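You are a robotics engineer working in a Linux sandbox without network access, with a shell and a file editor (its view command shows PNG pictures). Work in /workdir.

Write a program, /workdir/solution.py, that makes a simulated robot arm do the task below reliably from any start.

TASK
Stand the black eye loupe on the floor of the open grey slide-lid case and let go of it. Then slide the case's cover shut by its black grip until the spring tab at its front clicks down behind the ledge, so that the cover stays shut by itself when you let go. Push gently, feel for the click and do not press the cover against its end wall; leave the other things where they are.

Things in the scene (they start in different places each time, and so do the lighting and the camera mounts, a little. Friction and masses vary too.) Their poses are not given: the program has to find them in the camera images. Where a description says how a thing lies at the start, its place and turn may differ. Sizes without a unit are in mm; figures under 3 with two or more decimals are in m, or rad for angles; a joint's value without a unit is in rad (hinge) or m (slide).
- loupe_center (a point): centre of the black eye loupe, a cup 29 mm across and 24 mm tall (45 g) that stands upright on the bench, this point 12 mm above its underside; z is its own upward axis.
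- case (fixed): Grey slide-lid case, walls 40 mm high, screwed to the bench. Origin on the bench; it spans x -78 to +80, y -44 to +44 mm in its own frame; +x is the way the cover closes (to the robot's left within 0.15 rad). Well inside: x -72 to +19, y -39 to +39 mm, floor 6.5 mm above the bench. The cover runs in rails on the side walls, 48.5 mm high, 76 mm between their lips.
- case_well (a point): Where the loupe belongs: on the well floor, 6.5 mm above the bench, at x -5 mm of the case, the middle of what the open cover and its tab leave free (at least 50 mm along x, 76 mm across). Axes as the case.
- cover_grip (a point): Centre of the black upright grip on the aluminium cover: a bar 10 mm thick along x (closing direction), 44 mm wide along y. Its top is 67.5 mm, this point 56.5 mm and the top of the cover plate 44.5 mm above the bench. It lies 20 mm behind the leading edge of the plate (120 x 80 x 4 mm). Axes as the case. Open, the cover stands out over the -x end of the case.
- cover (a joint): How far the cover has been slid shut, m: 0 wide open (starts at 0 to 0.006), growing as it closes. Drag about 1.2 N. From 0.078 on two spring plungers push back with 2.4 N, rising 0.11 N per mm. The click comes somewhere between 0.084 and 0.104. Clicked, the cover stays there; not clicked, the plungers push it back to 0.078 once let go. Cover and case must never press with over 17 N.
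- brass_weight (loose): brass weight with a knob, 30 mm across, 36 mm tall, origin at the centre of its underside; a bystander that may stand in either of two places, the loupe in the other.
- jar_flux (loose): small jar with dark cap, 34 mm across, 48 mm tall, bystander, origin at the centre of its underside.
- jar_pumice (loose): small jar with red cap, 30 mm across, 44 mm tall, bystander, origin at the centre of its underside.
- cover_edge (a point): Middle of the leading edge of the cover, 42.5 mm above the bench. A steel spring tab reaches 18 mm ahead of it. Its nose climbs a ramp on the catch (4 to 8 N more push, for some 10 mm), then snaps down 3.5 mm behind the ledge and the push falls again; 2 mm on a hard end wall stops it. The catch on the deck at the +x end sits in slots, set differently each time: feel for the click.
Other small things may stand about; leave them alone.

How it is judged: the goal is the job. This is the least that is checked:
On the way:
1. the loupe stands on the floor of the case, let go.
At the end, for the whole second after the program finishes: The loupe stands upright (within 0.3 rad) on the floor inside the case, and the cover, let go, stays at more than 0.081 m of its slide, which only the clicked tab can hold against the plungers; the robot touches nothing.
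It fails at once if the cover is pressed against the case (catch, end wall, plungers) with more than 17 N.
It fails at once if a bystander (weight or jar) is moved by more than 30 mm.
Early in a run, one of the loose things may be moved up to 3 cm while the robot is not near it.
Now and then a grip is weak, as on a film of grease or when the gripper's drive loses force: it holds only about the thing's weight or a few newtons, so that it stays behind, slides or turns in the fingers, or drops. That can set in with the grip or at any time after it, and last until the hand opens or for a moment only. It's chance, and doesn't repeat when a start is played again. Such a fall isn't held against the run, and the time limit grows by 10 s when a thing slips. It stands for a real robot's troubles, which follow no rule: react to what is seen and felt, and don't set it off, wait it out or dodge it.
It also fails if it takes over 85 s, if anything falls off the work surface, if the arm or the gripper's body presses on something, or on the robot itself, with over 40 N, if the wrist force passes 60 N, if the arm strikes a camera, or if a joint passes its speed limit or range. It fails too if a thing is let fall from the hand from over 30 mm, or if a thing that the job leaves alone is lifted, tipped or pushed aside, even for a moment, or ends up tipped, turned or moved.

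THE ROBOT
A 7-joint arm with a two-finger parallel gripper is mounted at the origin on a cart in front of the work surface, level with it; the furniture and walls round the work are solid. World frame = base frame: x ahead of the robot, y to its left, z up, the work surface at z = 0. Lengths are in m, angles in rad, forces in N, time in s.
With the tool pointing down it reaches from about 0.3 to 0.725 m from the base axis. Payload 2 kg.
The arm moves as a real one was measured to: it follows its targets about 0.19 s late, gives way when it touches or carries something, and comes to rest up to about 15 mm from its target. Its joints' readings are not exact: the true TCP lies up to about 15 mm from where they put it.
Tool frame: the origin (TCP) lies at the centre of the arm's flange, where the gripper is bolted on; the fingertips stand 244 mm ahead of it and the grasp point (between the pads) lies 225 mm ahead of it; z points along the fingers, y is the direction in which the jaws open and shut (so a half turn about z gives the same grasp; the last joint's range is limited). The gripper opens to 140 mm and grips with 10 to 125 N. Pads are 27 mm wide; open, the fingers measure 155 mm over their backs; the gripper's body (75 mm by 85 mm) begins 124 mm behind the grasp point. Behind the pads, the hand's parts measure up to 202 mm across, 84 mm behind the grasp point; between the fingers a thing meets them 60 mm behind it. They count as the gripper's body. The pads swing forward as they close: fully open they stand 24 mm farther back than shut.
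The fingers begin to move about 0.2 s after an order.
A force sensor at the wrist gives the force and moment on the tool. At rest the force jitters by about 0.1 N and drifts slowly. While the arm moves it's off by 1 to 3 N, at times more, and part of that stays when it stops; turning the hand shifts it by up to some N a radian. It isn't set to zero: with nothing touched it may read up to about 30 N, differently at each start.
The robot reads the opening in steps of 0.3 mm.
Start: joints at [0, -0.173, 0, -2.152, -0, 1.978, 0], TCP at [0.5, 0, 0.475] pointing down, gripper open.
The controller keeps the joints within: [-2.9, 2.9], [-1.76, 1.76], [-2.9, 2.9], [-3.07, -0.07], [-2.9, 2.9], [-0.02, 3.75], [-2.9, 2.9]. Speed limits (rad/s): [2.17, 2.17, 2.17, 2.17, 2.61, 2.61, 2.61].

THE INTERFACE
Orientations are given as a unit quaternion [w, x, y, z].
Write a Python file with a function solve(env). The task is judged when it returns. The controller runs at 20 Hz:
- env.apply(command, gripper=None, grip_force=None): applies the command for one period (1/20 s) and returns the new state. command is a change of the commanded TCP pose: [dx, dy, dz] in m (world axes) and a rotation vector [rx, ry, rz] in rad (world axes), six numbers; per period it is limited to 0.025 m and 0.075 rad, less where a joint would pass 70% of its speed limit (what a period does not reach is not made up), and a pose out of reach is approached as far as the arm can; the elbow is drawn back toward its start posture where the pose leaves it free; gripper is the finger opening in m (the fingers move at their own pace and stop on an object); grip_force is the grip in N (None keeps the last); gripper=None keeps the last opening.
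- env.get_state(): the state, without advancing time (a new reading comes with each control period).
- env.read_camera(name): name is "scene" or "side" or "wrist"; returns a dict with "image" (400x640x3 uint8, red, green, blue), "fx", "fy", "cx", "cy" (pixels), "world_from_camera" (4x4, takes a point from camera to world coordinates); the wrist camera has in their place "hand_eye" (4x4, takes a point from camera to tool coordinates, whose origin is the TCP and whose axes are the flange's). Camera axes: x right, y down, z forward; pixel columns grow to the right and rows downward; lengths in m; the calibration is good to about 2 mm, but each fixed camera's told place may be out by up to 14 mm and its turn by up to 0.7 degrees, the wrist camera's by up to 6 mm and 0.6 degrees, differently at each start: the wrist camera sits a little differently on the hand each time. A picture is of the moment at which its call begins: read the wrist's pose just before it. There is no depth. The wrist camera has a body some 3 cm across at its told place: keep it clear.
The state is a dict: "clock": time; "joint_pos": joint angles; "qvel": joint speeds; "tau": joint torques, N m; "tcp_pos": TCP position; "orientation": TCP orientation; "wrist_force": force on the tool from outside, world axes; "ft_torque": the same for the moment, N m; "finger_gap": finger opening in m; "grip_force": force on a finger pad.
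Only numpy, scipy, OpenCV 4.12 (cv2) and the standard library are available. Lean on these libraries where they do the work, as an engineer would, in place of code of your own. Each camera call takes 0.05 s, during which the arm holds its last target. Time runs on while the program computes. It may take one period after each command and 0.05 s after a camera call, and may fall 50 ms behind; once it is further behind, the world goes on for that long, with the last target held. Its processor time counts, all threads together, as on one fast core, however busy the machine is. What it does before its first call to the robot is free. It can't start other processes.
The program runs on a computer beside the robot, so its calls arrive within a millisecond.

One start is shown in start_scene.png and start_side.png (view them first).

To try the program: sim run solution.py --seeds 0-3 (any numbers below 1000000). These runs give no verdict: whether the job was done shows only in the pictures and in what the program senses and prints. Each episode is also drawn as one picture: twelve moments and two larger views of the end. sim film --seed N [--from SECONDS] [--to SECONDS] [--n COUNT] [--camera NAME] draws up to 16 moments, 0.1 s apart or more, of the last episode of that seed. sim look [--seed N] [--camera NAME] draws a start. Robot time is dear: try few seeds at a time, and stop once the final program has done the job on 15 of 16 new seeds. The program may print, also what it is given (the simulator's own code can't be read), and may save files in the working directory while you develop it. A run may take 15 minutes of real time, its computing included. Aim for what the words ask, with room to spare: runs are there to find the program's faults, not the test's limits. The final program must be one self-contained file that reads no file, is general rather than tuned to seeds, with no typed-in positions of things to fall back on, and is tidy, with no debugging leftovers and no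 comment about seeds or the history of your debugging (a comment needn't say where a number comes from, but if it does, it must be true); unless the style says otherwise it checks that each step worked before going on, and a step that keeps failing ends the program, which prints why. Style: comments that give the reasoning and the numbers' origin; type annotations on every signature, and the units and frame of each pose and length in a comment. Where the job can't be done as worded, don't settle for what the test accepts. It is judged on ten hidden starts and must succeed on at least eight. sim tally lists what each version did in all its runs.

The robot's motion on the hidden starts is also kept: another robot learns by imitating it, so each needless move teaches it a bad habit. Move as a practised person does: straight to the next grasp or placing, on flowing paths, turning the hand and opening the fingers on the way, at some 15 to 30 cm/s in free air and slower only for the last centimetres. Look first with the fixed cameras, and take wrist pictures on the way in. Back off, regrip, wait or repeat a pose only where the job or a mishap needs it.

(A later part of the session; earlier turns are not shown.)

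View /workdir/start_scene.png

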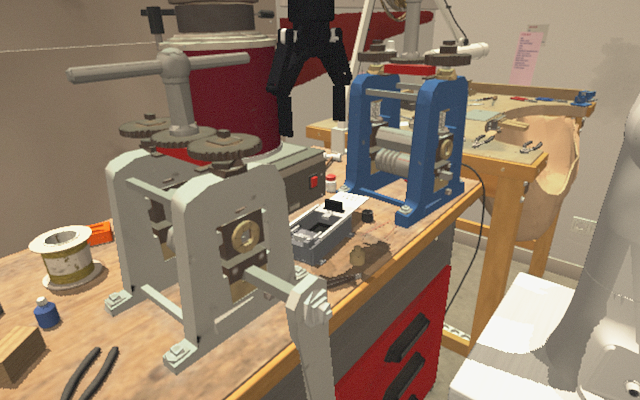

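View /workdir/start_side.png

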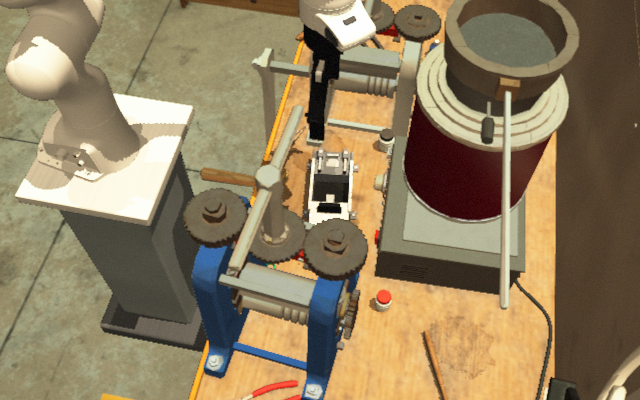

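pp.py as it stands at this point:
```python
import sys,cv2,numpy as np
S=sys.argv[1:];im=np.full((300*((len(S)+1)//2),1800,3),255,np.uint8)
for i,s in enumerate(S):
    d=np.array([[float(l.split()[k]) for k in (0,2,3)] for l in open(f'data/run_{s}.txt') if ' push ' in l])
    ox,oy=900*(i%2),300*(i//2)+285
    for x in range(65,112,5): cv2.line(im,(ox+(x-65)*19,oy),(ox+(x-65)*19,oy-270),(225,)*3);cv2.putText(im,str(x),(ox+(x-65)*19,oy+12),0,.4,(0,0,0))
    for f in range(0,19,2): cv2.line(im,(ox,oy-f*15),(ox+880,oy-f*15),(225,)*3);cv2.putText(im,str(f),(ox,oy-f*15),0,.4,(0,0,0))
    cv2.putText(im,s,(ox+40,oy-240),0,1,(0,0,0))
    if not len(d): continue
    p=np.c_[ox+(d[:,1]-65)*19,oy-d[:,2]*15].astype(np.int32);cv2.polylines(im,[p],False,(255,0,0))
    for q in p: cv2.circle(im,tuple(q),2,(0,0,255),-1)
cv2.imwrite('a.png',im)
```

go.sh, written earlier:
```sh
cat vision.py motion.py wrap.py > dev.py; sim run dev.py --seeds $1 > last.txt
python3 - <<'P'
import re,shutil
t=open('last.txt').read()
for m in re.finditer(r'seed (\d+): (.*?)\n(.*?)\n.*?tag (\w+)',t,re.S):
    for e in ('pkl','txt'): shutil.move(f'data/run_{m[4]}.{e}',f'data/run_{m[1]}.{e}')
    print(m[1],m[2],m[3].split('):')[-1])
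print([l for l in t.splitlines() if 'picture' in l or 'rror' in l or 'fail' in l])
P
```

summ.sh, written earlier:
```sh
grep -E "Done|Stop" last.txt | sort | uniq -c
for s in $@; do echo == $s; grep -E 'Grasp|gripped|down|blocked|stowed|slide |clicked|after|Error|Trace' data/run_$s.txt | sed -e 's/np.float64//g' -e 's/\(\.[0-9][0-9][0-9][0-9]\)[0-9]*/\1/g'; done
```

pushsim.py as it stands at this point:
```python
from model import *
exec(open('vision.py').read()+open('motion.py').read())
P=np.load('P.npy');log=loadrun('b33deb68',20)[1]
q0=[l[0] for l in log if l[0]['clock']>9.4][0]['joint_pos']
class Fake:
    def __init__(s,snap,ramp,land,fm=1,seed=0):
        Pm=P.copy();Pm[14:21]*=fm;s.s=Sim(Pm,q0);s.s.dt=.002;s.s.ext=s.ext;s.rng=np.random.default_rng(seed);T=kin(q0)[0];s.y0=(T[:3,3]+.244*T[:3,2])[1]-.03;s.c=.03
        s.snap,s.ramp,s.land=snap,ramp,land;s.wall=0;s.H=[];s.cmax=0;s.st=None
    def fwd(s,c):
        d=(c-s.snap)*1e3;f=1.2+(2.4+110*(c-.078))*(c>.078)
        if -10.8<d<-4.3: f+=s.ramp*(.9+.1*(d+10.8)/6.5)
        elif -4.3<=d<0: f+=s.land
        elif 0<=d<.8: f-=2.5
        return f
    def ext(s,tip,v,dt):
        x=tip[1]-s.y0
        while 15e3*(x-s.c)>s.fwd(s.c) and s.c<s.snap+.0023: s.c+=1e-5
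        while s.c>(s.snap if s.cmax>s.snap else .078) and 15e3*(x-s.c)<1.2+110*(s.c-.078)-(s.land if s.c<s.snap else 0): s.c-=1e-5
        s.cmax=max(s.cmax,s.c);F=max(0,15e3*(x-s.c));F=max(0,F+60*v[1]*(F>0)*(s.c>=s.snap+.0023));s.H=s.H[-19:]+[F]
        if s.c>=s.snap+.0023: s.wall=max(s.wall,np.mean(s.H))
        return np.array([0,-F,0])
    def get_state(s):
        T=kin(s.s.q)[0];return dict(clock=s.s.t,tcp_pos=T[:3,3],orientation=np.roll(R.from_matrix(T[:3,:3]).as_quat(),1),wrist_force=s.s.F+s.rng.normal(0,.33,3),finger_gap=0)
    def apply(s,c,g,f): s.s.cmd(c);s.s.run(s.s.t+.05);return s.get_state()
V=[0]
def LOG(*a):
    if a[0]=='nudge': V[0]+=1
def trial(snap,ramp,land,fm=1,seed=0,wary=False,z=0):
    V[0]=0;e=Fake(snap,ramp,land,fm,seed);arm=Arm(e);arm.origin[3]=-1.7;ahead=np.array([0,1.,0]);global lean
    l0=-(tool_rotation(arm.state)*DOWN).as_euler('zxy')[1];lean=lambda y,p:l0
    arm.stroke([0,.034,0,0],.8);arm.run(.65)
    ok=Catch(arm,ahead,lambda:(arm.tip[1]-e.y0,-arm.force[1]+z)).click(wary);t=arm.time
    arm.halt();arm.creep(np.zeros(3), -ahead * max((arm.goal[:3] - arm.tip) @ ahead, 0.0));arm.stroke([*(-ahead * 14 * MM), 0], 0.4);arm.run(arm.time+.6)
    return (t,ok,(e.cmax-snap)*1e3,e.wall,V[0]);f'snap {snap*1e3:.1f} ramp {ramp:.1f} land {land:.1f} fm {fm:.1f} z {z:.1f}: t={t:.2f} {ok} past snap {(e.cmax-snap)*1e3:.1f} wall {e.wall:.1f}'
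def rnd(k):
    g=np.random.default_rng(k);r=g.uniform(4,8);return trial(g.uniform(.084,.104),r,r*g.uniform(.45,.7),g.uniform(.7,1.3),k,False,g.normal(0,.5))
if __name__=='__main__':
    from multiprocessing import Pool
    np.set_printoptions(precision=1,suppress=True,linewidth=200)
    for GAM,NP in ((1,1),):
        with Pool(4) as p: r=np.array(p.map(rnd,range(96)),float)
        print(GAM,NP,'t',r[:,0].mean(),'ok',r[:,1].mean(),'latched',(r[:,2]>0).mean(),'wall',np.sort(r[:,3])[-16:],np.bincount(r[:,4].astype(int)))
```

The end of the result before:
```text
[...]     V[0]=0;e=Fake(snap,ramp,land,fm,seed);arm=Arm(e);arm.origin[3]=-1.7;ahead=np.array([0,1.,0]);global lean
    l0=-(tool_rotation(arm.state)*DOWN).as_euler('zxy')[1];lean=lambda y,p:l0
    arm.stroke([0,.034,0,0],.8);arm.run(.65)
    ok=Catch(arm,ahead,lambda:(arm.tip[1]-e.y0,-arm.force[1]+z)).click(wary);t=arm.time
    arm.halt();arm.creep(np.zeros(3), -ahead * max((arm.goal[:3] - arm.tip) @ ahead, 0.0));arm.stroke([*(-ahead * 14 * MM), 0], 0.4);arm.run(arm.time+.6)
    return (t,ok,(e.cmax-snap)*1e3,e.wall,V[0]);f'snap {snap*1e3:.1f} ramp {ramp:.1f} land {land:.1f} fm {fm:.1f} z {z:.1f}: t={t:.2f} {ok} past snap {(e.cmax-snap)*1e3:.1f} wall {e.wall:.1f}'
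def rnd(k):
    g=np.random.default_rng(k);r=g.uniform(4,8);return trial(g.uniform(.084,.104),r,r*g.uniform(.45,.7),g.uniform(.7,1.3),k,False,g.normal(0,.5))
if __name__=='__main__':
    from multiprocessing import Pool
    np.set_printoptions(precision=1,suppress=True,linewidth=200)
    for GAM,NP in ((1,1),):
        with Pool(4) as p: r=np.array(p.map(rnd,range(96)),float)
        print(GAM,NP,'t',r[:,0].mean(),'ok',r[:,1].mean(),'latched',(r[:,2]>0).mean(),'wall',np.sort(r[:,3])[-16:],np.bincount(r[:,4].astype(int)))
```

```bash
cd /workdir; sed -n 268,450p motion.py; nproc
```

```text
        if top is None:
            return False
        crest, ramp = top
        full = self.lead()
        eased = full - 1.35 * MM * ramp         # leaves about the plain push
        LOG('crest',crest,ramp)
        # The faster the hand already goes, the harder it has to brake.
        self.hold_lead(eased - 3 * MM - 7 * max(self.slides[-1] - self.slides[-2] - 0.7 * MM, 0.0))
        periods, reached = 1, crest - MM
        for nudge in range(10):
            still_from, advance = self.arm.time + 0.17, 1.0
            while self.arm.time < still_from or advance > 0.3 * MM:
                slide, advance, extra = self.step()
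                fell = advance > 0.5 * MM and extra < 1.0 and slide > crest + 3.8 * MM
                if (fell and not wary) or slide > crest + (6.2 if wary else 5.5) * MM:
                    return True
            if max(self.pushes[-6:]) > MOST_PUSH:
                break
            # At rest between crest and click. A steady push would fling the cover from the
            # click against the wall; a nudge that is over before it takes effect cannot.
            # One that gains nothing is followed by a longer one.
            periods = 1 if max(self.slides) > reached + 0.4 * MM else min(periods + 1, 3)
            reached = max(self.slides)
            LOG('nudge',nudge,periods)
            self.hold_lead(full + min(nudge + 1, 4) * MM)
            for _ in range(periods):
                self.step()
            self.hold_lead(eased)
        return False


class Job:
    """Puts the loupe in the case and shuts the cover."""

    def __init__(self, env: Any) -> None:
        state, shot = env.get_state(), env.read_camera("wrist")
        self.mount_error, fit = find_mount_error(View(shot, state, np.zeros(3)))
        if fit < 0.5:
            raise Failure("the fingertips cannot be made out in the wrist picture")
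        self.view = View(shot, state, self.mount_error)
        self.case, fit = find_case(self.view)
        if fit < 0.6:
            raise Failure("the open case is not in view")
        self.overview = self.view.from_tool([0, 0, TIP_Z])      # the start shows it all; world, m
        self.loupe: Optional[Array] = None      # centre of its underside, case frame, m
        self.held = np.zeros(3)                 # its lens from the fingertips, tool frame, m
        self.hang = GRASP_Z                     # how far it hangs below the fingertips, m
        self.handled = False                    # whether the fingers have closed on it yet
        self.see_loupe(self.overview, 0.22)
        self.arm = Arm(env)

    # ----- seeing -----

    def at(self, x: float, y: float, z: float) -> Array:
        """A case-frame point (m) in the world frame."""
        return from_case(self.case, [x, y, z])

    def look(self) -> bool:
        """Take a picture on the move; returns whether enough of the case showed to update its pose."""
        self.view = self.arm.look(self.mount_error)
        # A cover that has been pushed is less well known, and hides the edges that give the height.
        height, slide = (1.5 * MM, 0.3 * MM) if self.cover_open() else (0.3 * MM, 2 * MM)
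        case, fit = refine_case(self.view, self.case, np.array([2 * MM, 2 * MM, height, 0.01, slide]))
        LOG('look',(case*1e3).round(1),round(fit,2),'tip',(to_case(case,self.arm.tip)*1e3).round(1))
        if fit > 0.55:
            self.case = case
        self.arm.step()
        return fit > 0.55

    def see_slide(self) -> bool:
        """Take a picture and update the cover's slide; returns whether its grip was made out."""
        self.view = self.arm.look(self.mount_error)
        slide, contrast = find_slide(self.view, self.case)
        LOG('slide',slide,round(contrast,2))
        if contrast > 0.08:
            self.case[4] = slide
        return contrast > 0.08

    def see_loupe(self, around: Array, radius: float) -> bool:
        """Update the loupe's place on the bench from the last picture, within `radius` of a
        world point (m)."""
        view = self.view
        place, contrast = find_lens(view, np.append(around[:2], self.case[2]), radius,
                                    lambda points: behind_case(view, self.case, points, 0.0))
        lens = view.project(place + [0, 0, LENS_Z] + ring(7 * MM, 8))[None]
        seen = contrast > LENS_CONTRAST and sample(view.clear_mask(), lens).min() > 0.5
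        LOG('loupe',(to_case(self.case,place)*1e3).round(1),round(contrast,2),seen)
        if seen:
            self.loupe = to_case(self.case, place)
        return bool(seen)

    def see_held(self) -> bool:
        """Update where the loupe's lens sits in the fingers from the last picture."""
        tips = self.view.from_tool([0, 0, TIP_Z])
        place, contrast = find_lens(self.view, tips - [0, 0, self.hang], 15 * MM)
        if contrast > LENS_CONTRAST:
            self.held = (place + [0, 0, LENS_Z] - tips) @ self.view.tool
        LOG('held',self.held*1e3,round(contrast,2),self.view.gap,self.arm.state['grip_force'])
        return contrast > LENS_CONTRAST

    def see_stowed(self) -> bool:
        """Whether the last picture shows the loupe standing on the floor of the well."""
        def outside(points: Array) -> Array:
            at_rim = to_case(self.case, along_sight(self.view, points, self.case[2] + COVER_Z))
            return ((box_distance(to_case(self.case, points), CASE_X0, WELL_X1, LIP_Y) > -10 * MM)
                    | (box_distance(at_rim, CASE_X0, EDGE_X + self.case[4] + TAB_LEN, TAB_HALF) < 2 * MM))

        place, contrast = find_lens(self.view, self.at(self.well_middle() - 5 * MM, 0, FLOOR_Z), 30 * MM, outside)
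        LOG('stowed',to_case(self.case, place)*1e3,contrast)
        return contrast > 2 * LENS_CONTRAST     # against the dark floor all of the lens has to show

    def well_middle(self) -> float:
        """Case x (m) half way between the tab's nose and the far end of the well."""
        return (EDGE_X + self.case[4] + TAB_LEN + WELL_X1) / 2

    def lost(self) -> bool:
        """Whether fingers that should hold the loupe have closed further than it would let them."""
        return self.arm.opening == CLOSED_ON_LOUPE and self.arm.state["finger_gap"] < CLOSED_ON_LOUPE + 3 * MM

    def slack(self) -> bool:
        """Whether the pads have lost most of their grip."""
        return self.arm.state["grip_force"] < 0.4 * self.arm.grip

    # ----- the loupe -----

    def choose_grasp(self) -> Grasp:
        """Plan the grasp from the last picture."""
        loupe = self.at(*self.loupe)
        g=plan_grasp(self.case, loupe, map_clutter(self.view, self.case, loupe), self.arm.goal[3])
        LOG(g,lean(loupe[1],g.yaw))
        return g

    def covered(self, grasp: Grasp) -> bool:
        """Whether the cover's overhang leaves the fingers no room at the loupe."""
        return grasp.room < 3 * MM and self.loupe[0] < CASE_X0 - 20 * MM and self.case[4] < FREE_SLIDE - 6 * MM

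    def reach(self, grasp: Optional[Grasp]) -> Optional[Grasp]:
        """Bring the open fingers over the loupe, following it in pictures on the way.

        Without a grasp the loupe has yet to be seen, where the cover's overhang was: the
        fingers then stay wide, out of the camera's way.
        """
        arm, planned_for = self.arm, self.loupe
        unseen = np.array([(EDGE_X - COVER_LEN + CASE_X0) / 2, COVER_HALF / 2, 0.0])

        def aim(duration: Optional[float]) -> float:
            arm.opening = OPENING if grasp else 0.11
            if grasp is None:
                return arm.travel(self.at(*unseen), None, duration)
            return arm.travel(self.at(*self.loupe) + grasp.offset, grasp.yaw, duration)

        end = aim(max(stroke_time(0.0, (grasp.yaw if grasp else arm.goal[3]) - arm.goal[3]),
                      stroke_time(np.linalg.norm(self.at(*(self.loupe if grasp else unseen)) + [0, 0, HOVER_Z] - arm.tip))))
        arm.climb(self.case[2] + HOVER_Z, end - arm.time if arm.tip[2] > self.case[2] + HOVER_Z else 0.4)
        while arm.time < end + (1.5 if grasp else 0.5):
            arm.run(min(arm.time + 0.25, max(end - 0.35, arm.time + 0.01)))
            self.look()
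            seen = self.see_loupe(self.at(*self.loupe), 40 * MM) if grasp else self.see_loupe(self.at(*unseen), 58 * MM)
            if seen and (grasp is None or np.linalg.norm(self.loupe - planned_for) > 8 * MM):   # found, or moved
                grasp, planned_for = self.choose_grasp(), self.loupe
                if self.covered(grasp):
                    return None
                end = max(end, arm.time + max(0.5, stroke_time(0.0, grasp.yaw - arm.goal[3])))
            aim(max(end - arm.time, 0.3))
            # Where there is room, the way down begins before the hand has quite arrived.
            if seen and arm.time > end - 0.25 and arm.off_goal() < np.clip(
                    min(grasp.room, max(grasp.beside, 9 * MM)) - 3 * MM, 2 * MM, 18 * MM):
                return grasp
        return None

    def lower(self, z: float, duration: float, within: float = 2 * MM) -> bool:
        """Move down to `within` (m) of world height z (m).

        Stops and returns False if something is in the way, or the loupe drops from the hand.
        """
        arm = self.arm
        free, end = arm.force, arm.climb(z, duration)
        while arm.time < end + 1.0 and arm.tip[2] > z + within:
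            arm.step()
            # 6 N is twice what moving alone puts on the sensor.
            if arm.force[2] - free[2] > 6.0 or self.lost():
                arm.halt()
                arm.climb(arm.tip[2], 0.1)
4
```

```bash
cd /workdir; export OMP_NUM_THREADS=1
cp motion.py motion_v1.py
python3 - <<'P'
s=open('motion.py').read()
s=s.replace("full - 1.35 * MM * ramp","full - PAR[0] * MM * ramp").replace("eased - 3 * MM - 7","eased - PAR[1] * MM - 7")
s=s.replace("periods, reached = 1, crest - MM","idle, reached = 0, crest - MM")
s=s.replace("periods = 1 if max(self.slides) > reached + 0.4 * MM else min(periods + 1, 3)","idle = 0 if max(self.slides) > reached + 0.25 * MM else idle + 1\n            periods = 1 + min(idle // PAR[2], 2)")
s=s.replace("full + min(nudge + 1, 4) * MM","full + min(nudge + PAR[3], 4) * MM")
open('motion_t.py','w').write(s)
t=open('pushsim.py').read().replace("'motion.py'","'motion_t.py'")
t=t.replace("for GAM,NP in ((1,1),):","for PAR in ((1.9,1,99,1),(1.9,1,2,1),(1.6,2,2,1),(1.6,2,3,0),(1.35,3,3,0)):").replace("print(GAM,NP,","print(PAR,")
open('pushsim2.py','w').write(t)
P
time python3 pushsim2.py
```

```text
(1.9, 1, 99, 1) t 3.519270833333167 ok 1.0 latched 1.0 wall [ 7.5  8.3  8.6  8.7  8.8  8.9  9.3  9.5  9.5 10.1 10.1 10.1 10.2 10.6 11.3 11.8] [28 15 32 11  4  5  0  0  0  1]
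(1.9, 1, 2, 1) t 3.504687499999836 ok 1.0 latched 1.0 wall [ 8.3  8.6  8.7  8.9  9.5 10.1 10.1 10.1 10.2 10.6 11.3 11.7 11.8 15.7 16.1 16.8] [28 15 32 15  3  2  0  0  0  1]
(1.6, 2, 2, 1) t 3.4312499999998436 ok 1.0 latched 1.0 wall [11.  11.2 11.3 11.4 11.6 11.8 11.8 11.9 12.  12.1 12.1 12.1 12.2 12.8 13.2 14.8] [28 22 35  9  2]
(1.6, 2, 3, 0) t 3.445833333333175 ok 1.0 latched 1.0 wall [10.6 10.7 11.2 11.2 11.3 11.4 11.4 11.6 11.6 11.7 11.8 11.9 12.  12.1 12.7 12.9] [28 22 34  6  6]
(1.35, 3, 3, 0) t 3.421874999999845 ok 1.0 latched 1.0 wall [11.8 11.9 12.  12.1 12.2 12.2 12.5 12.7 12.7 12.7 13.1 13.4 13.5 13.5 13.5 14.2] [28 29 30  3  6]

real	0m53.529s
user	3m16.680s
sys	0m0.573s
```

```bash
cd /workdir; export OMP_NUM_THREADS=1
sed -i 's/for PAR in .*/for PAR in ((1.9,1,3,1),(1.8,1,3,1),(1.75,1.5,3,1)):/; s/range(96)/range(192)/' pushsim2.py; python3 pushsim2.py; grep -n "crest\|nudge\|clicked" data/run_111.txt; grep -A70 crest data/run_111.txt | head -60 | tr '\n' '|'
```

```text
(1.9, 1, 3, 1) t 3.568229166666495 ok 0.9947916666666666 latched 1.0 wall [10.2 10.4 10.5 10.6 10.6 10.7 10.8 11.3 11.3 11.4 11.7 11.7 11.8 12.4 13.9 14.2] [44 23 75 27 15  3  0  1  2  1  1]
(1.8, 1, 3, 1) t 3.5028645833331686 ok 0.9947916666666666 latched 1.0 wall [11.  11.1 11.1 11.3 11.3 11.3 11.5 11.5 11.8 12.  12.1 12.7 12.9 13.1 13.4 13.6] [44 37 76 17 15  1  1  0  0  0  1]
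(1.75, 1.5, 3, 1) t 3.5111979166665015 ok 0.9947916666666666 latched 1.0 wall [11.3 11.4 11.5 11.5 11.5 11.6 11.6 11.7 11.8 11.8 11.8 12.1 12.4 13.  13.8 14.6] [44 31 82 17 16  0  1  0  0  0  1]
99:9.77 crest 0.09593396016783501 7.273003574094982
104:9.97 nudge 0
110:10.22 nudge 1
116:10.47 nudge 2
122:10.72 nudge 3
128:10.97 nudge 4
134:11.22 nudge 5
140:11.47 nudge 6
146:11.72 nudge 7
148:11.77 clicked False 0.09684193244974013
202:16.22 crest 0.09610316840631433 6.791132075587443
207:16.42 nudge 0
213:16.67 nudge 1
219:16.92 nudge 2
225:17.17 nudge 3
230:17.37 clicked True 0.10278132762961242
9.77 crest 0.09593396016783501 7.273003574094982|9.82 push 96.65 12.88 4.2|9.87 push 97.71 7.87 3.1|9.92 push 97.59 1.95 3.2|9.97 push 97.02 2.22 3.8|9.97 nudge 0|10.02 push 96.54 1.79 20.2|10.07 push 96.51 4.51 4.9|10.12 push 97.29 8.25 4.1|10.17 push 96.78 2.26 4.6|10.22 push 96.42 2.23 5.0|10.22 nudge 1|10.27 push 96.42 2.38 20.7|10.32 push 96.73 5.7 4.6|10.37 push 97.57 7.96 3.7|10.42 push 97.12 2.19 4.2|10.47 push 96.69 2.01 4.6|10.47 nudge 2|10.52 push 96.53 2.03 21.8|10.57 push 96.81 5.36 4.6|10.62 push 97.6 7.76 3.8|10.67 push 97.11 2.67 4.3|10.72 push 96.7 2.23 4.7|10.72 nudge 3|10.77 push 96.6 1.97 22.8|10.82 push 96.9 5.52 4.6|10.87 push 97.68 8.43 3.8|10.92 push 97.18 2.14 4.3|10.97 push 96.75 2.15 4.7|10.97 nudge 4|11.02 push 96.65 2.16 23.8|11.07 push 96.94 5.73 4.6|11.12 push 97.71 8.41 3.8|11.17 push 97.16 2.17 4.4|11.22 push 96.72 2.08 4.8|11.22 nudge 5|11.27 push 96.65 2.18 24.8|11.32 push 96.94 5.63 4.6|11.37 push 97.71 8.54 3.8|11.42 push 97.19 2.54 4.3|11.47 push 96.81 2.44 4.7|11.47 nudge 6|11.52 push 96.75 2.71 25.7|11.57 push 97.03 5.93 4.6|11.62 push 97.79 8.31 3.8|11.67 push 97.28 2.95 4.3|11.72 push 96.89 2.63 4.7|11.72 nudge 7|11.77 push 96.84 2.54 26.7|11.77 clicked False 0.09684193244974013|12.67 after [[97.1, 5.9], [97.9, 8.4], [97.1, 1.9], [95.1, 2.0], [91.8, 2.7]]|12.72 slide 0.078 0.45|13.72 push 65.75 -0.4 2.5|13.77 push 65.81 0.14 3.6|13.82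 push 66.09 0.08 4.4|13.87 push 66.71 -0.01 4.8|13.92 push 67.6 0.08 5.1|13.97 push 68.64 0.39 5.1|14.02 push 69.77 0.44 5.1|14.07 push 70.98 -0.27 5.0|
```

```bash
cd /workdir; export OMP_NUM_THREADS=1
python3 - <<'P'
s=open('motion_t.py').read()
s=s.replace("            reached = max(self.slides)\n","            reached = max(self.slides)\n            eased += PAR[4] * MM * (idle > 0)\n")
open('motion_t.py','w').write(s)
P
sed -i 's/for PAR in .*/for PAR in ((1.8,1,3,1,0),(1.8,1,99,1,1.5),(1.8,1,99,1,2.5),(1.8,1,4,1,1.5)):/; s/uniform(.45,.7),g.uniform(.7,1.3)/uniform(.45,.85),g.uniform(.7,1.5)/' pushsim2.py; python3 pushsim2.py
```

```text
(1.8, 1, 3, 1, 0) t 3.587760416666493 ok 0.9895833333333334 latched 1.0 wall [11.4 11.5 11.6 11.7 11.7 12.  12.  12.  12.3 12.4 13.  13.3 13.3 13.4 14.1 15. ] [34 30 70 37 15  1  3  0  1  0  1]
(1.8, 1, 99, 1, 1.5) t 3.59036458333316 ok 0.984375 latched 1.0 wall [11.3 11.3 11.6 11.7 12.  12.  12.  12.3 12.4 12.4 12.6 13.  13.3 13.3 13.6 14.1] [34 30 70 39 11  3  2  0  0  0  3]
(1.8, 1, 99, 1, 2.5) t 3.579166666666494 ok 0.9895833333333334 latched 1.0 wall [11.7 12.  12.  12.  12.3 12.4 13.  13.1 13.1 13.2 13.3 13.3 13.8 14.1 15.  16.4] [34 30 70 39 14  1  2  0  1  1]
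(1.8, 1, 4, 1, 1.5) t 3.593229166666493 ok 0.984375 latched 1.0 wall [11.3 11.6 11.6 11.7 12.  12.  12.  12.3 12.4 12.4 12.6 13.  13.3 13.3 13.7 14.1] [34 30 70 39 11  3  2  0  0  0  3]
```

```bash
cd /workdir; export OMP_NUM_THREADS=1
python3 - <<'P'
s=open('motion.py').read()
s=s.replace("full - 1.35 * MM * ramp         # leaves about the plain push","full - 1.8 * MM * ramp          # leaves a little less than the plain push").replace("eased - 3 * MM - 7","eased - MM - 7")
s=s.replace("periods, reached = 1, crest - MM","reached = crest - MM")
old=s[s.index("            # One that gains nothing is followed"):s.index("            self.hold_lead(eased)\n        return False")]
s=s.replace(old,"""            if max(self.slides) < reached + 0.25 * MM:      # the last one gained nothing
                eased += 1.5 * MM
            reached = max(self.slides)
            LOG('nudge',nudge)
            self.hold_lead(full + min(nudge + 1, 4) * MM)
            self.step()
""")
open('motion.py','w').write(s)
P
bash go.sh 104,111,13,19,32,34; bash summ.sh 104 111 13 19 32 34; python3 pp.py 104 111 13 19 32 34
```

```text
104 ran (13.64 s, 0.09 s of it while the program computed)  {'wrist_N': 14.13, 'joint_speed': 0.61}
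111 ran (13.5 s, 0.05 s of it while the program computed)  {'wrist_N': 13.3, 'joint_speed': 0.59}
13 ran (14.52 s, 0.12 s of it while the program computed)  {'wrist_N': 14.03, 'joint_speed': 0.52}
19 ran (19.29 s, 0.09 s of it while the program computed)  {'wrist_N': 13.84, 'joint_speed': 0.48}
32 ran (18.85 s)  {'wrist_N': 11.27, 'joint_speed': 0.47}
34 ran (12.97 s, 0.07 s of it while the program computed)  {'wrist_N': 10.71, 'joint_speed': 0.69}
['seed 13 drawn, picture: /workdir/pics/film_42_13.png', 'seed 19 drawn, picture: /workdir/pics/film_42_19.png', 'seed 32 drawn, picture: /workdir/pics/film_42_32.png', 'seed 34 drawn, picture: /workdir/pics/film_42_34.png', 'seed 104 drawn, picture: /workdir/pics/film_42_104.png', 'seed 111 drawn, picture: /workdir/pics/film_42_111.png']
      6     Done: the loupe is in the case and the cover is latched.
== 104
0.14 Grasp(yaw=(-0.4640), offset=array([ 0., -0.,  0.]), room=(0.0102), beside=np.float32(0.0140), merit=(0.0143)) 0.0
2.34 gripped 0.0252 21.4393 [-0.79  1.39  4.95]
5.54 down [-9.4  1.7 11.9] 5.6664 0.4635
6.24 stowed [-10.06   0.33   6.5 ] 0.4989
11.39 clicked True 0.0984
12.29 after [[99.8, 8.7], [99.2, 2.2], [97.9, 1.6], [95.8, -0.5], [94.3, -0.3]]
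12.34 slide 0.098 0.33
== 111
0.10 Grasp(yaw=(-0.6503), offset=array([ 0., -0.,  0.]), room=(0.0208), beside=np.float32(0.0125), merit=(0.0149)) 0.0
2.30 gripped 0.0259 20.2982 [-0.22  2.34  5.53]
5.55 down [-7.7  1.5  9.9] 11.0089 -2.1545
6.30 stowed [-8.59  1.18  6.5 ] 0.4659
11.25 clicked True 0.1009
12.15 after [[102.1, 5.2], [101.8, 1.3], [100.2, -0.3], [98.2, -0.6], [96.0, -0.2]]
12.20 slide 0.101 0.43
== 13
0.17 Grasp(yaw=(-1.9984), offset=array([-0., -0.,  0.]), room=(0.0651), beside=np.float32(0.0122), merit=(0.0101)) -0.1297
1.22 Grasp(yaw=(-1.6448), offset=array([-0., -0.,  0.]), room=(0.0719), beside=np.float32(0.033), merit=(0.0176)) -0.0640
3.22 gripped 0.0252 20.0707 [-0.28  2.92  8.06]
6.02 down [-7.9  1.1 17.1] 3.4394 2.5316
6.72 stowed [-6.1  -0.13  6.5 ] 0.5364
12.27 clicked True 0.1058
13.17 after [[105.3, 4.5], [104.8, 3.3], [103.3, 2.6], [101.3, 0.1], [99.9, 0.2]]
13.22 slide 0.1040 0.47
== 19
4.49 Grasp(yaw=(-1.7125), offset=array([-0., -0.,  0.]), room=(0.0098), beside=np.float32(0.1), merit=(0.0198)) 0.0
5.94 gripped 0.0255 20.8147 [0.55 2.14 5.83]
11.29 down [-7.4  0.3 10.2] 7.7124 -2.1433
12.04 stowed [-5.88 -0.18  6.5 ] 0.5659
17.04 clicked True 0.0986
17.94 after [[98.7, 2.9], [98.4, 0.5], [97.8, -0.9], [96.6, -0.5], [95.1, 0.3]]
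17.99 slide 0.099 0.52
== 32
4.25 Grasp(yaw=(-1.6348), offset=array([-0., -0.,  0.]), room=(0.0103), beside=np.float32(0.0374), merit=(0.0199)) 0.0
6.00 gripped 0.0259 19.8132 [0.46 2.52 5.35]
11.40 down [-7.5  0.3  9.4] 9.6730 -2.4639
12.15 stowed [-6.04 -0.06  6.5 ] 0.5735
16.55 clicked True 0.0829
17.50 after [[83.6, 2.8], [83.3, -0.8], [82.3, -1.0], [80.6, -0.2], [78.4, -0.2]]
17.55 slide 0.084 0.62
== 34
0.12 Grasp(yaw=(-0.6568), offset=array([ 0., -0.,  0.]), room=(0.0107), beside=np.float32(0.0242), merit=(0.0149)) 0.0
2.38 gripped 0.0252 20.5027 [-0.82  1.78  5.51]
5.47 down [-9.5  1.2 13.9] 9.0878 1.9408
6.17 stowed [-10.63   0.04   6.5 ] 0.5435
10.72 clicked True 0.0971
11.62 after [[97.3, 1.9], [96.2, -0.8], [95.2, -0.1], [94.4, -0.1], [93.6, -0.7]]
11.68 slide 0.097 0.61
```

View /workdir/a.png

View /workdir/pics/film_42_19.png

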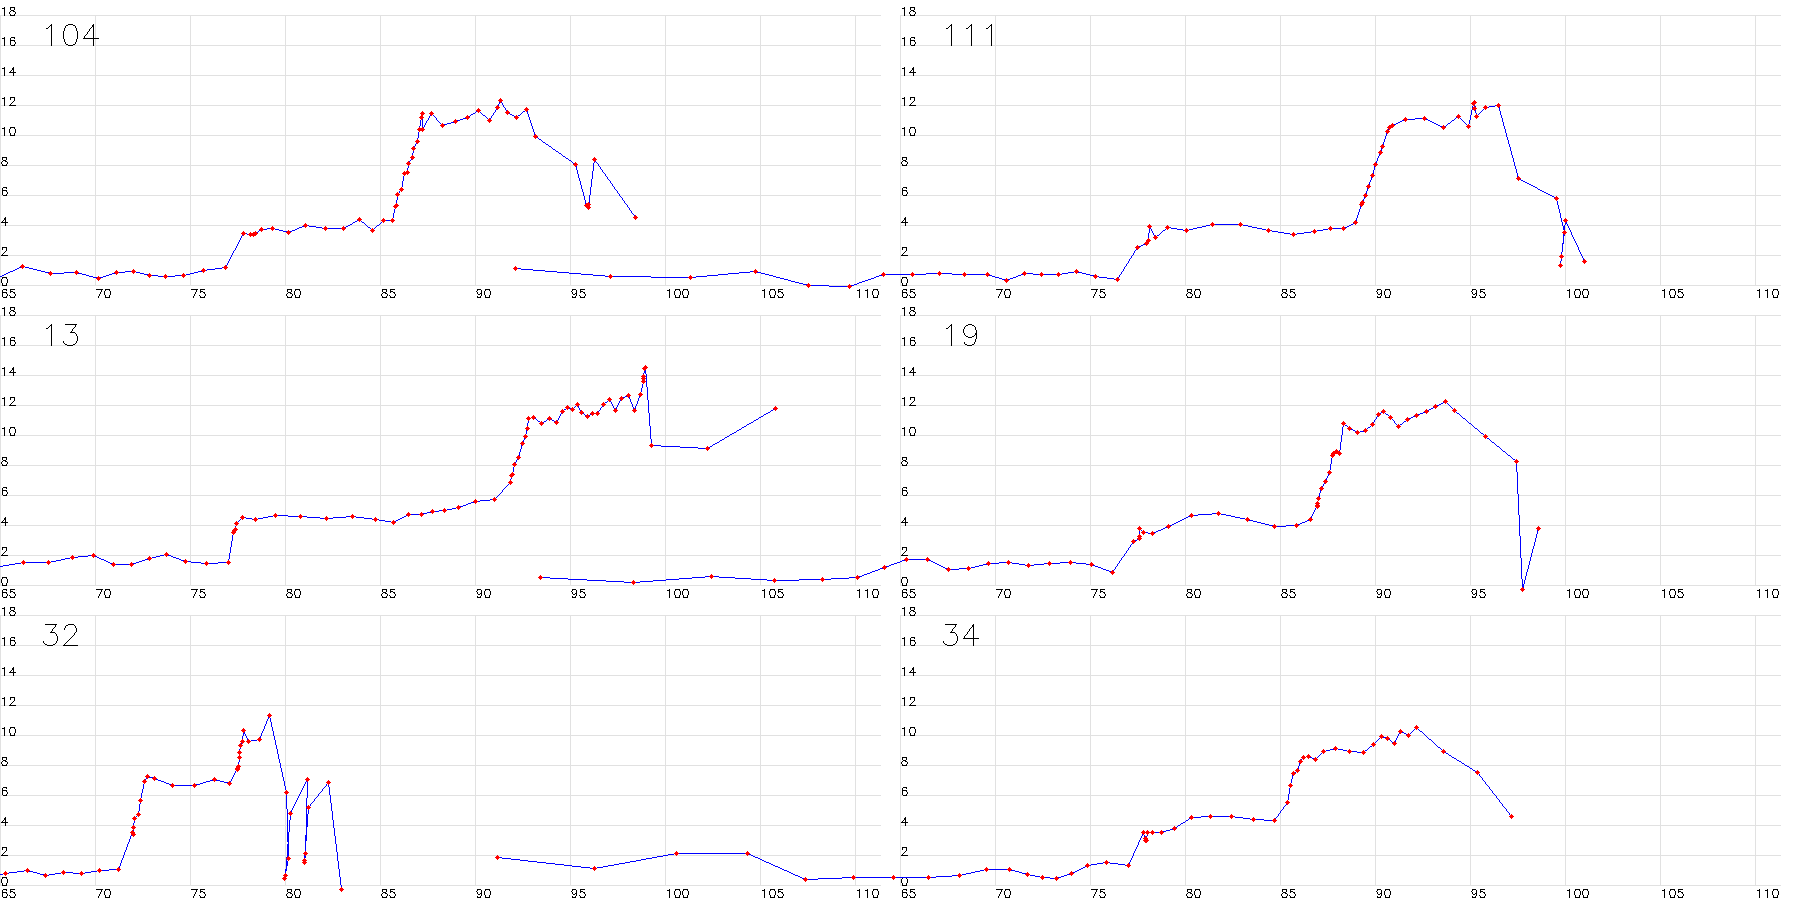

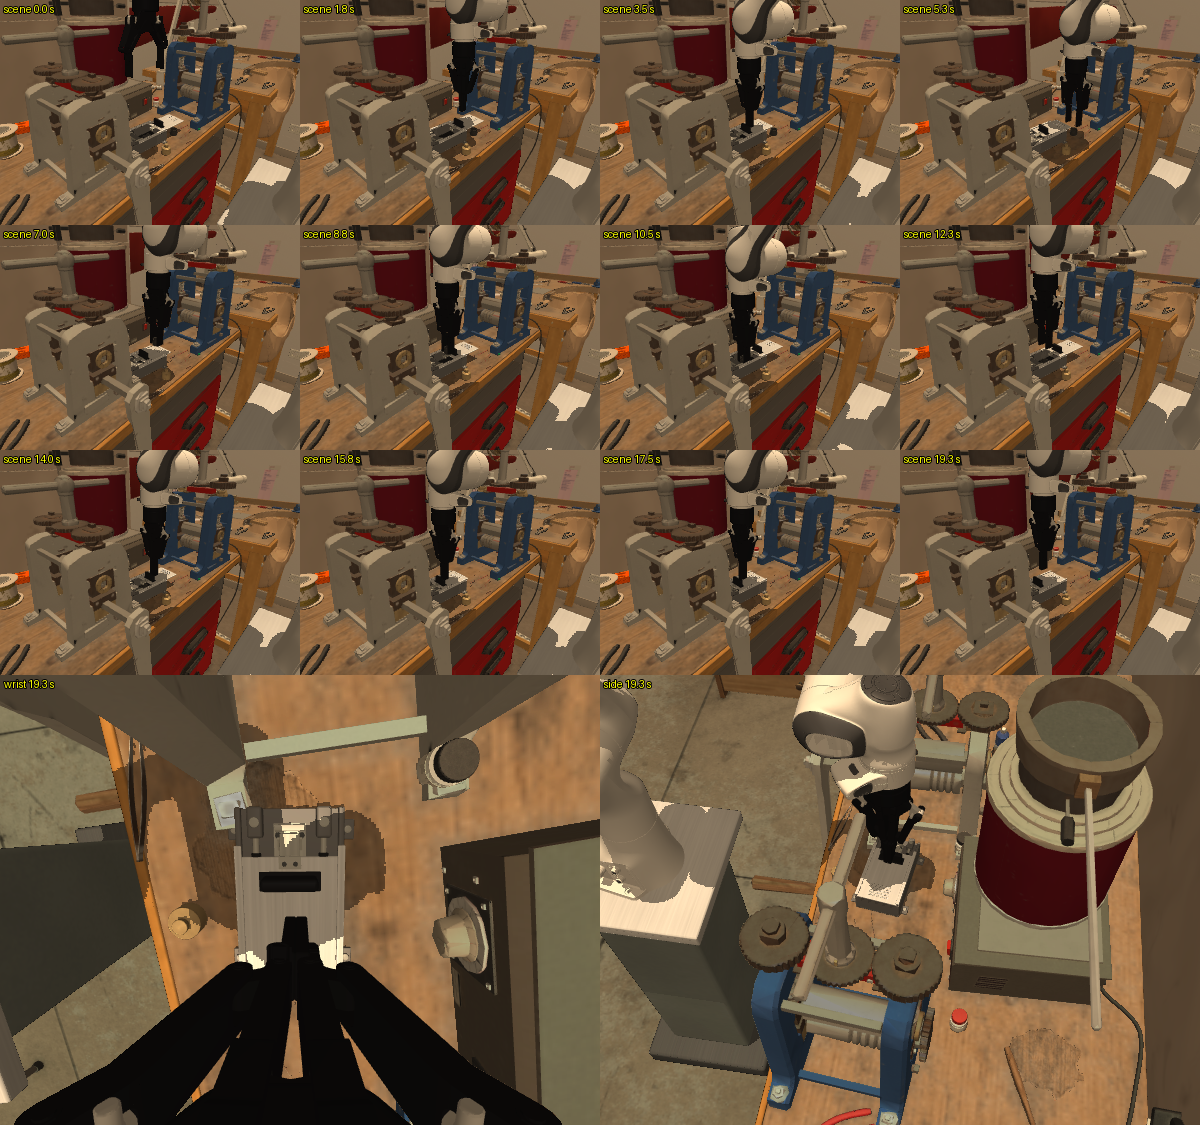

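```bash
cd /workdir; cat > build.py <<'P'
import re
head='''"""Stand the eye loupe in the slide-lid case, then push the cover shut until its tab clicks.

1. See. From the start pose the wrist camera already has case and loupe in view, and it sees
   the fingertips too, so the errors of the joint readings and of its own mount drop out.
   Further pictures are taken on the move.
2. Stow. Grasp the loupe at the turn that leaves the fingers most room, carry it to the well,
   lower it until the floor is felt, let go, and see that it stands there. If the open cover
   overhangs the loupe, the cover is first pushed off it and afterwards nudged open again.
3. Shut. Push the cover's grip with the shut fingers, feel for the catch, ease off before the
   end wall, back away, and see that the cover stays shut.

Lengths are in m, angles in rad, forces in N and times in s.
"""
'''
s=open('vision.py').read()+'\n'+open('motion.py').read()
s=re.sub(r'^\s*?LOG\(.*\n','',s,flags=re.M) if False else ''.join(l for l in s.splitlines(True) if not re.match(r'\s*(LOG\(|_s=arm|def st\(|arm\.step=)',l))
s=s.replace("        g=plan_grasp(","        return plan_grasp(").replace("        return g\n","")
open('solution.py','w').write(head+s)
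P
python3 build.py; python3 - <<'P'
import ast,re
s=open('/workdir/solution.py').read();t=ast.parse(s)
for n in ast.walk(t):
    if isinstance(n,ast.FunctionDef):
        if n.returns is None or any(a.annotation is None for a in n.args.args if a.arg!='self'): print('unannotated',n.name)
        if not ast.get_docstring(n): print('nodoc',n.name)
names=set(n.id for n in ast.walk(t) if isinstance(n,ast.Name) and isinstance(n.ctx,ast.Store) and n.id.isupper())|set(n.name for n in ast.walk(t) if isinstance(n,ast.FunctionDef))
print([n for n in names if len(re.findall(r'\b'+n+r'\b',s))<2])
print([(i+1,len(l)) for i,l in enumerate(s.splitlines()) if len(l)>112], len(s.splitlines()))
print('LOG' in s)
P
python3 -m pyflakes solution.py 2>&1 | head
```

```text
nodoc tone
nodoc distance
nodoc __init__
nodoc __init__
nodoc outside
nodoc aim
[]
[(262, 113), (761, 114), (803, 124), (808, 120), (809, 113), (871, 125)] 1089
False
```

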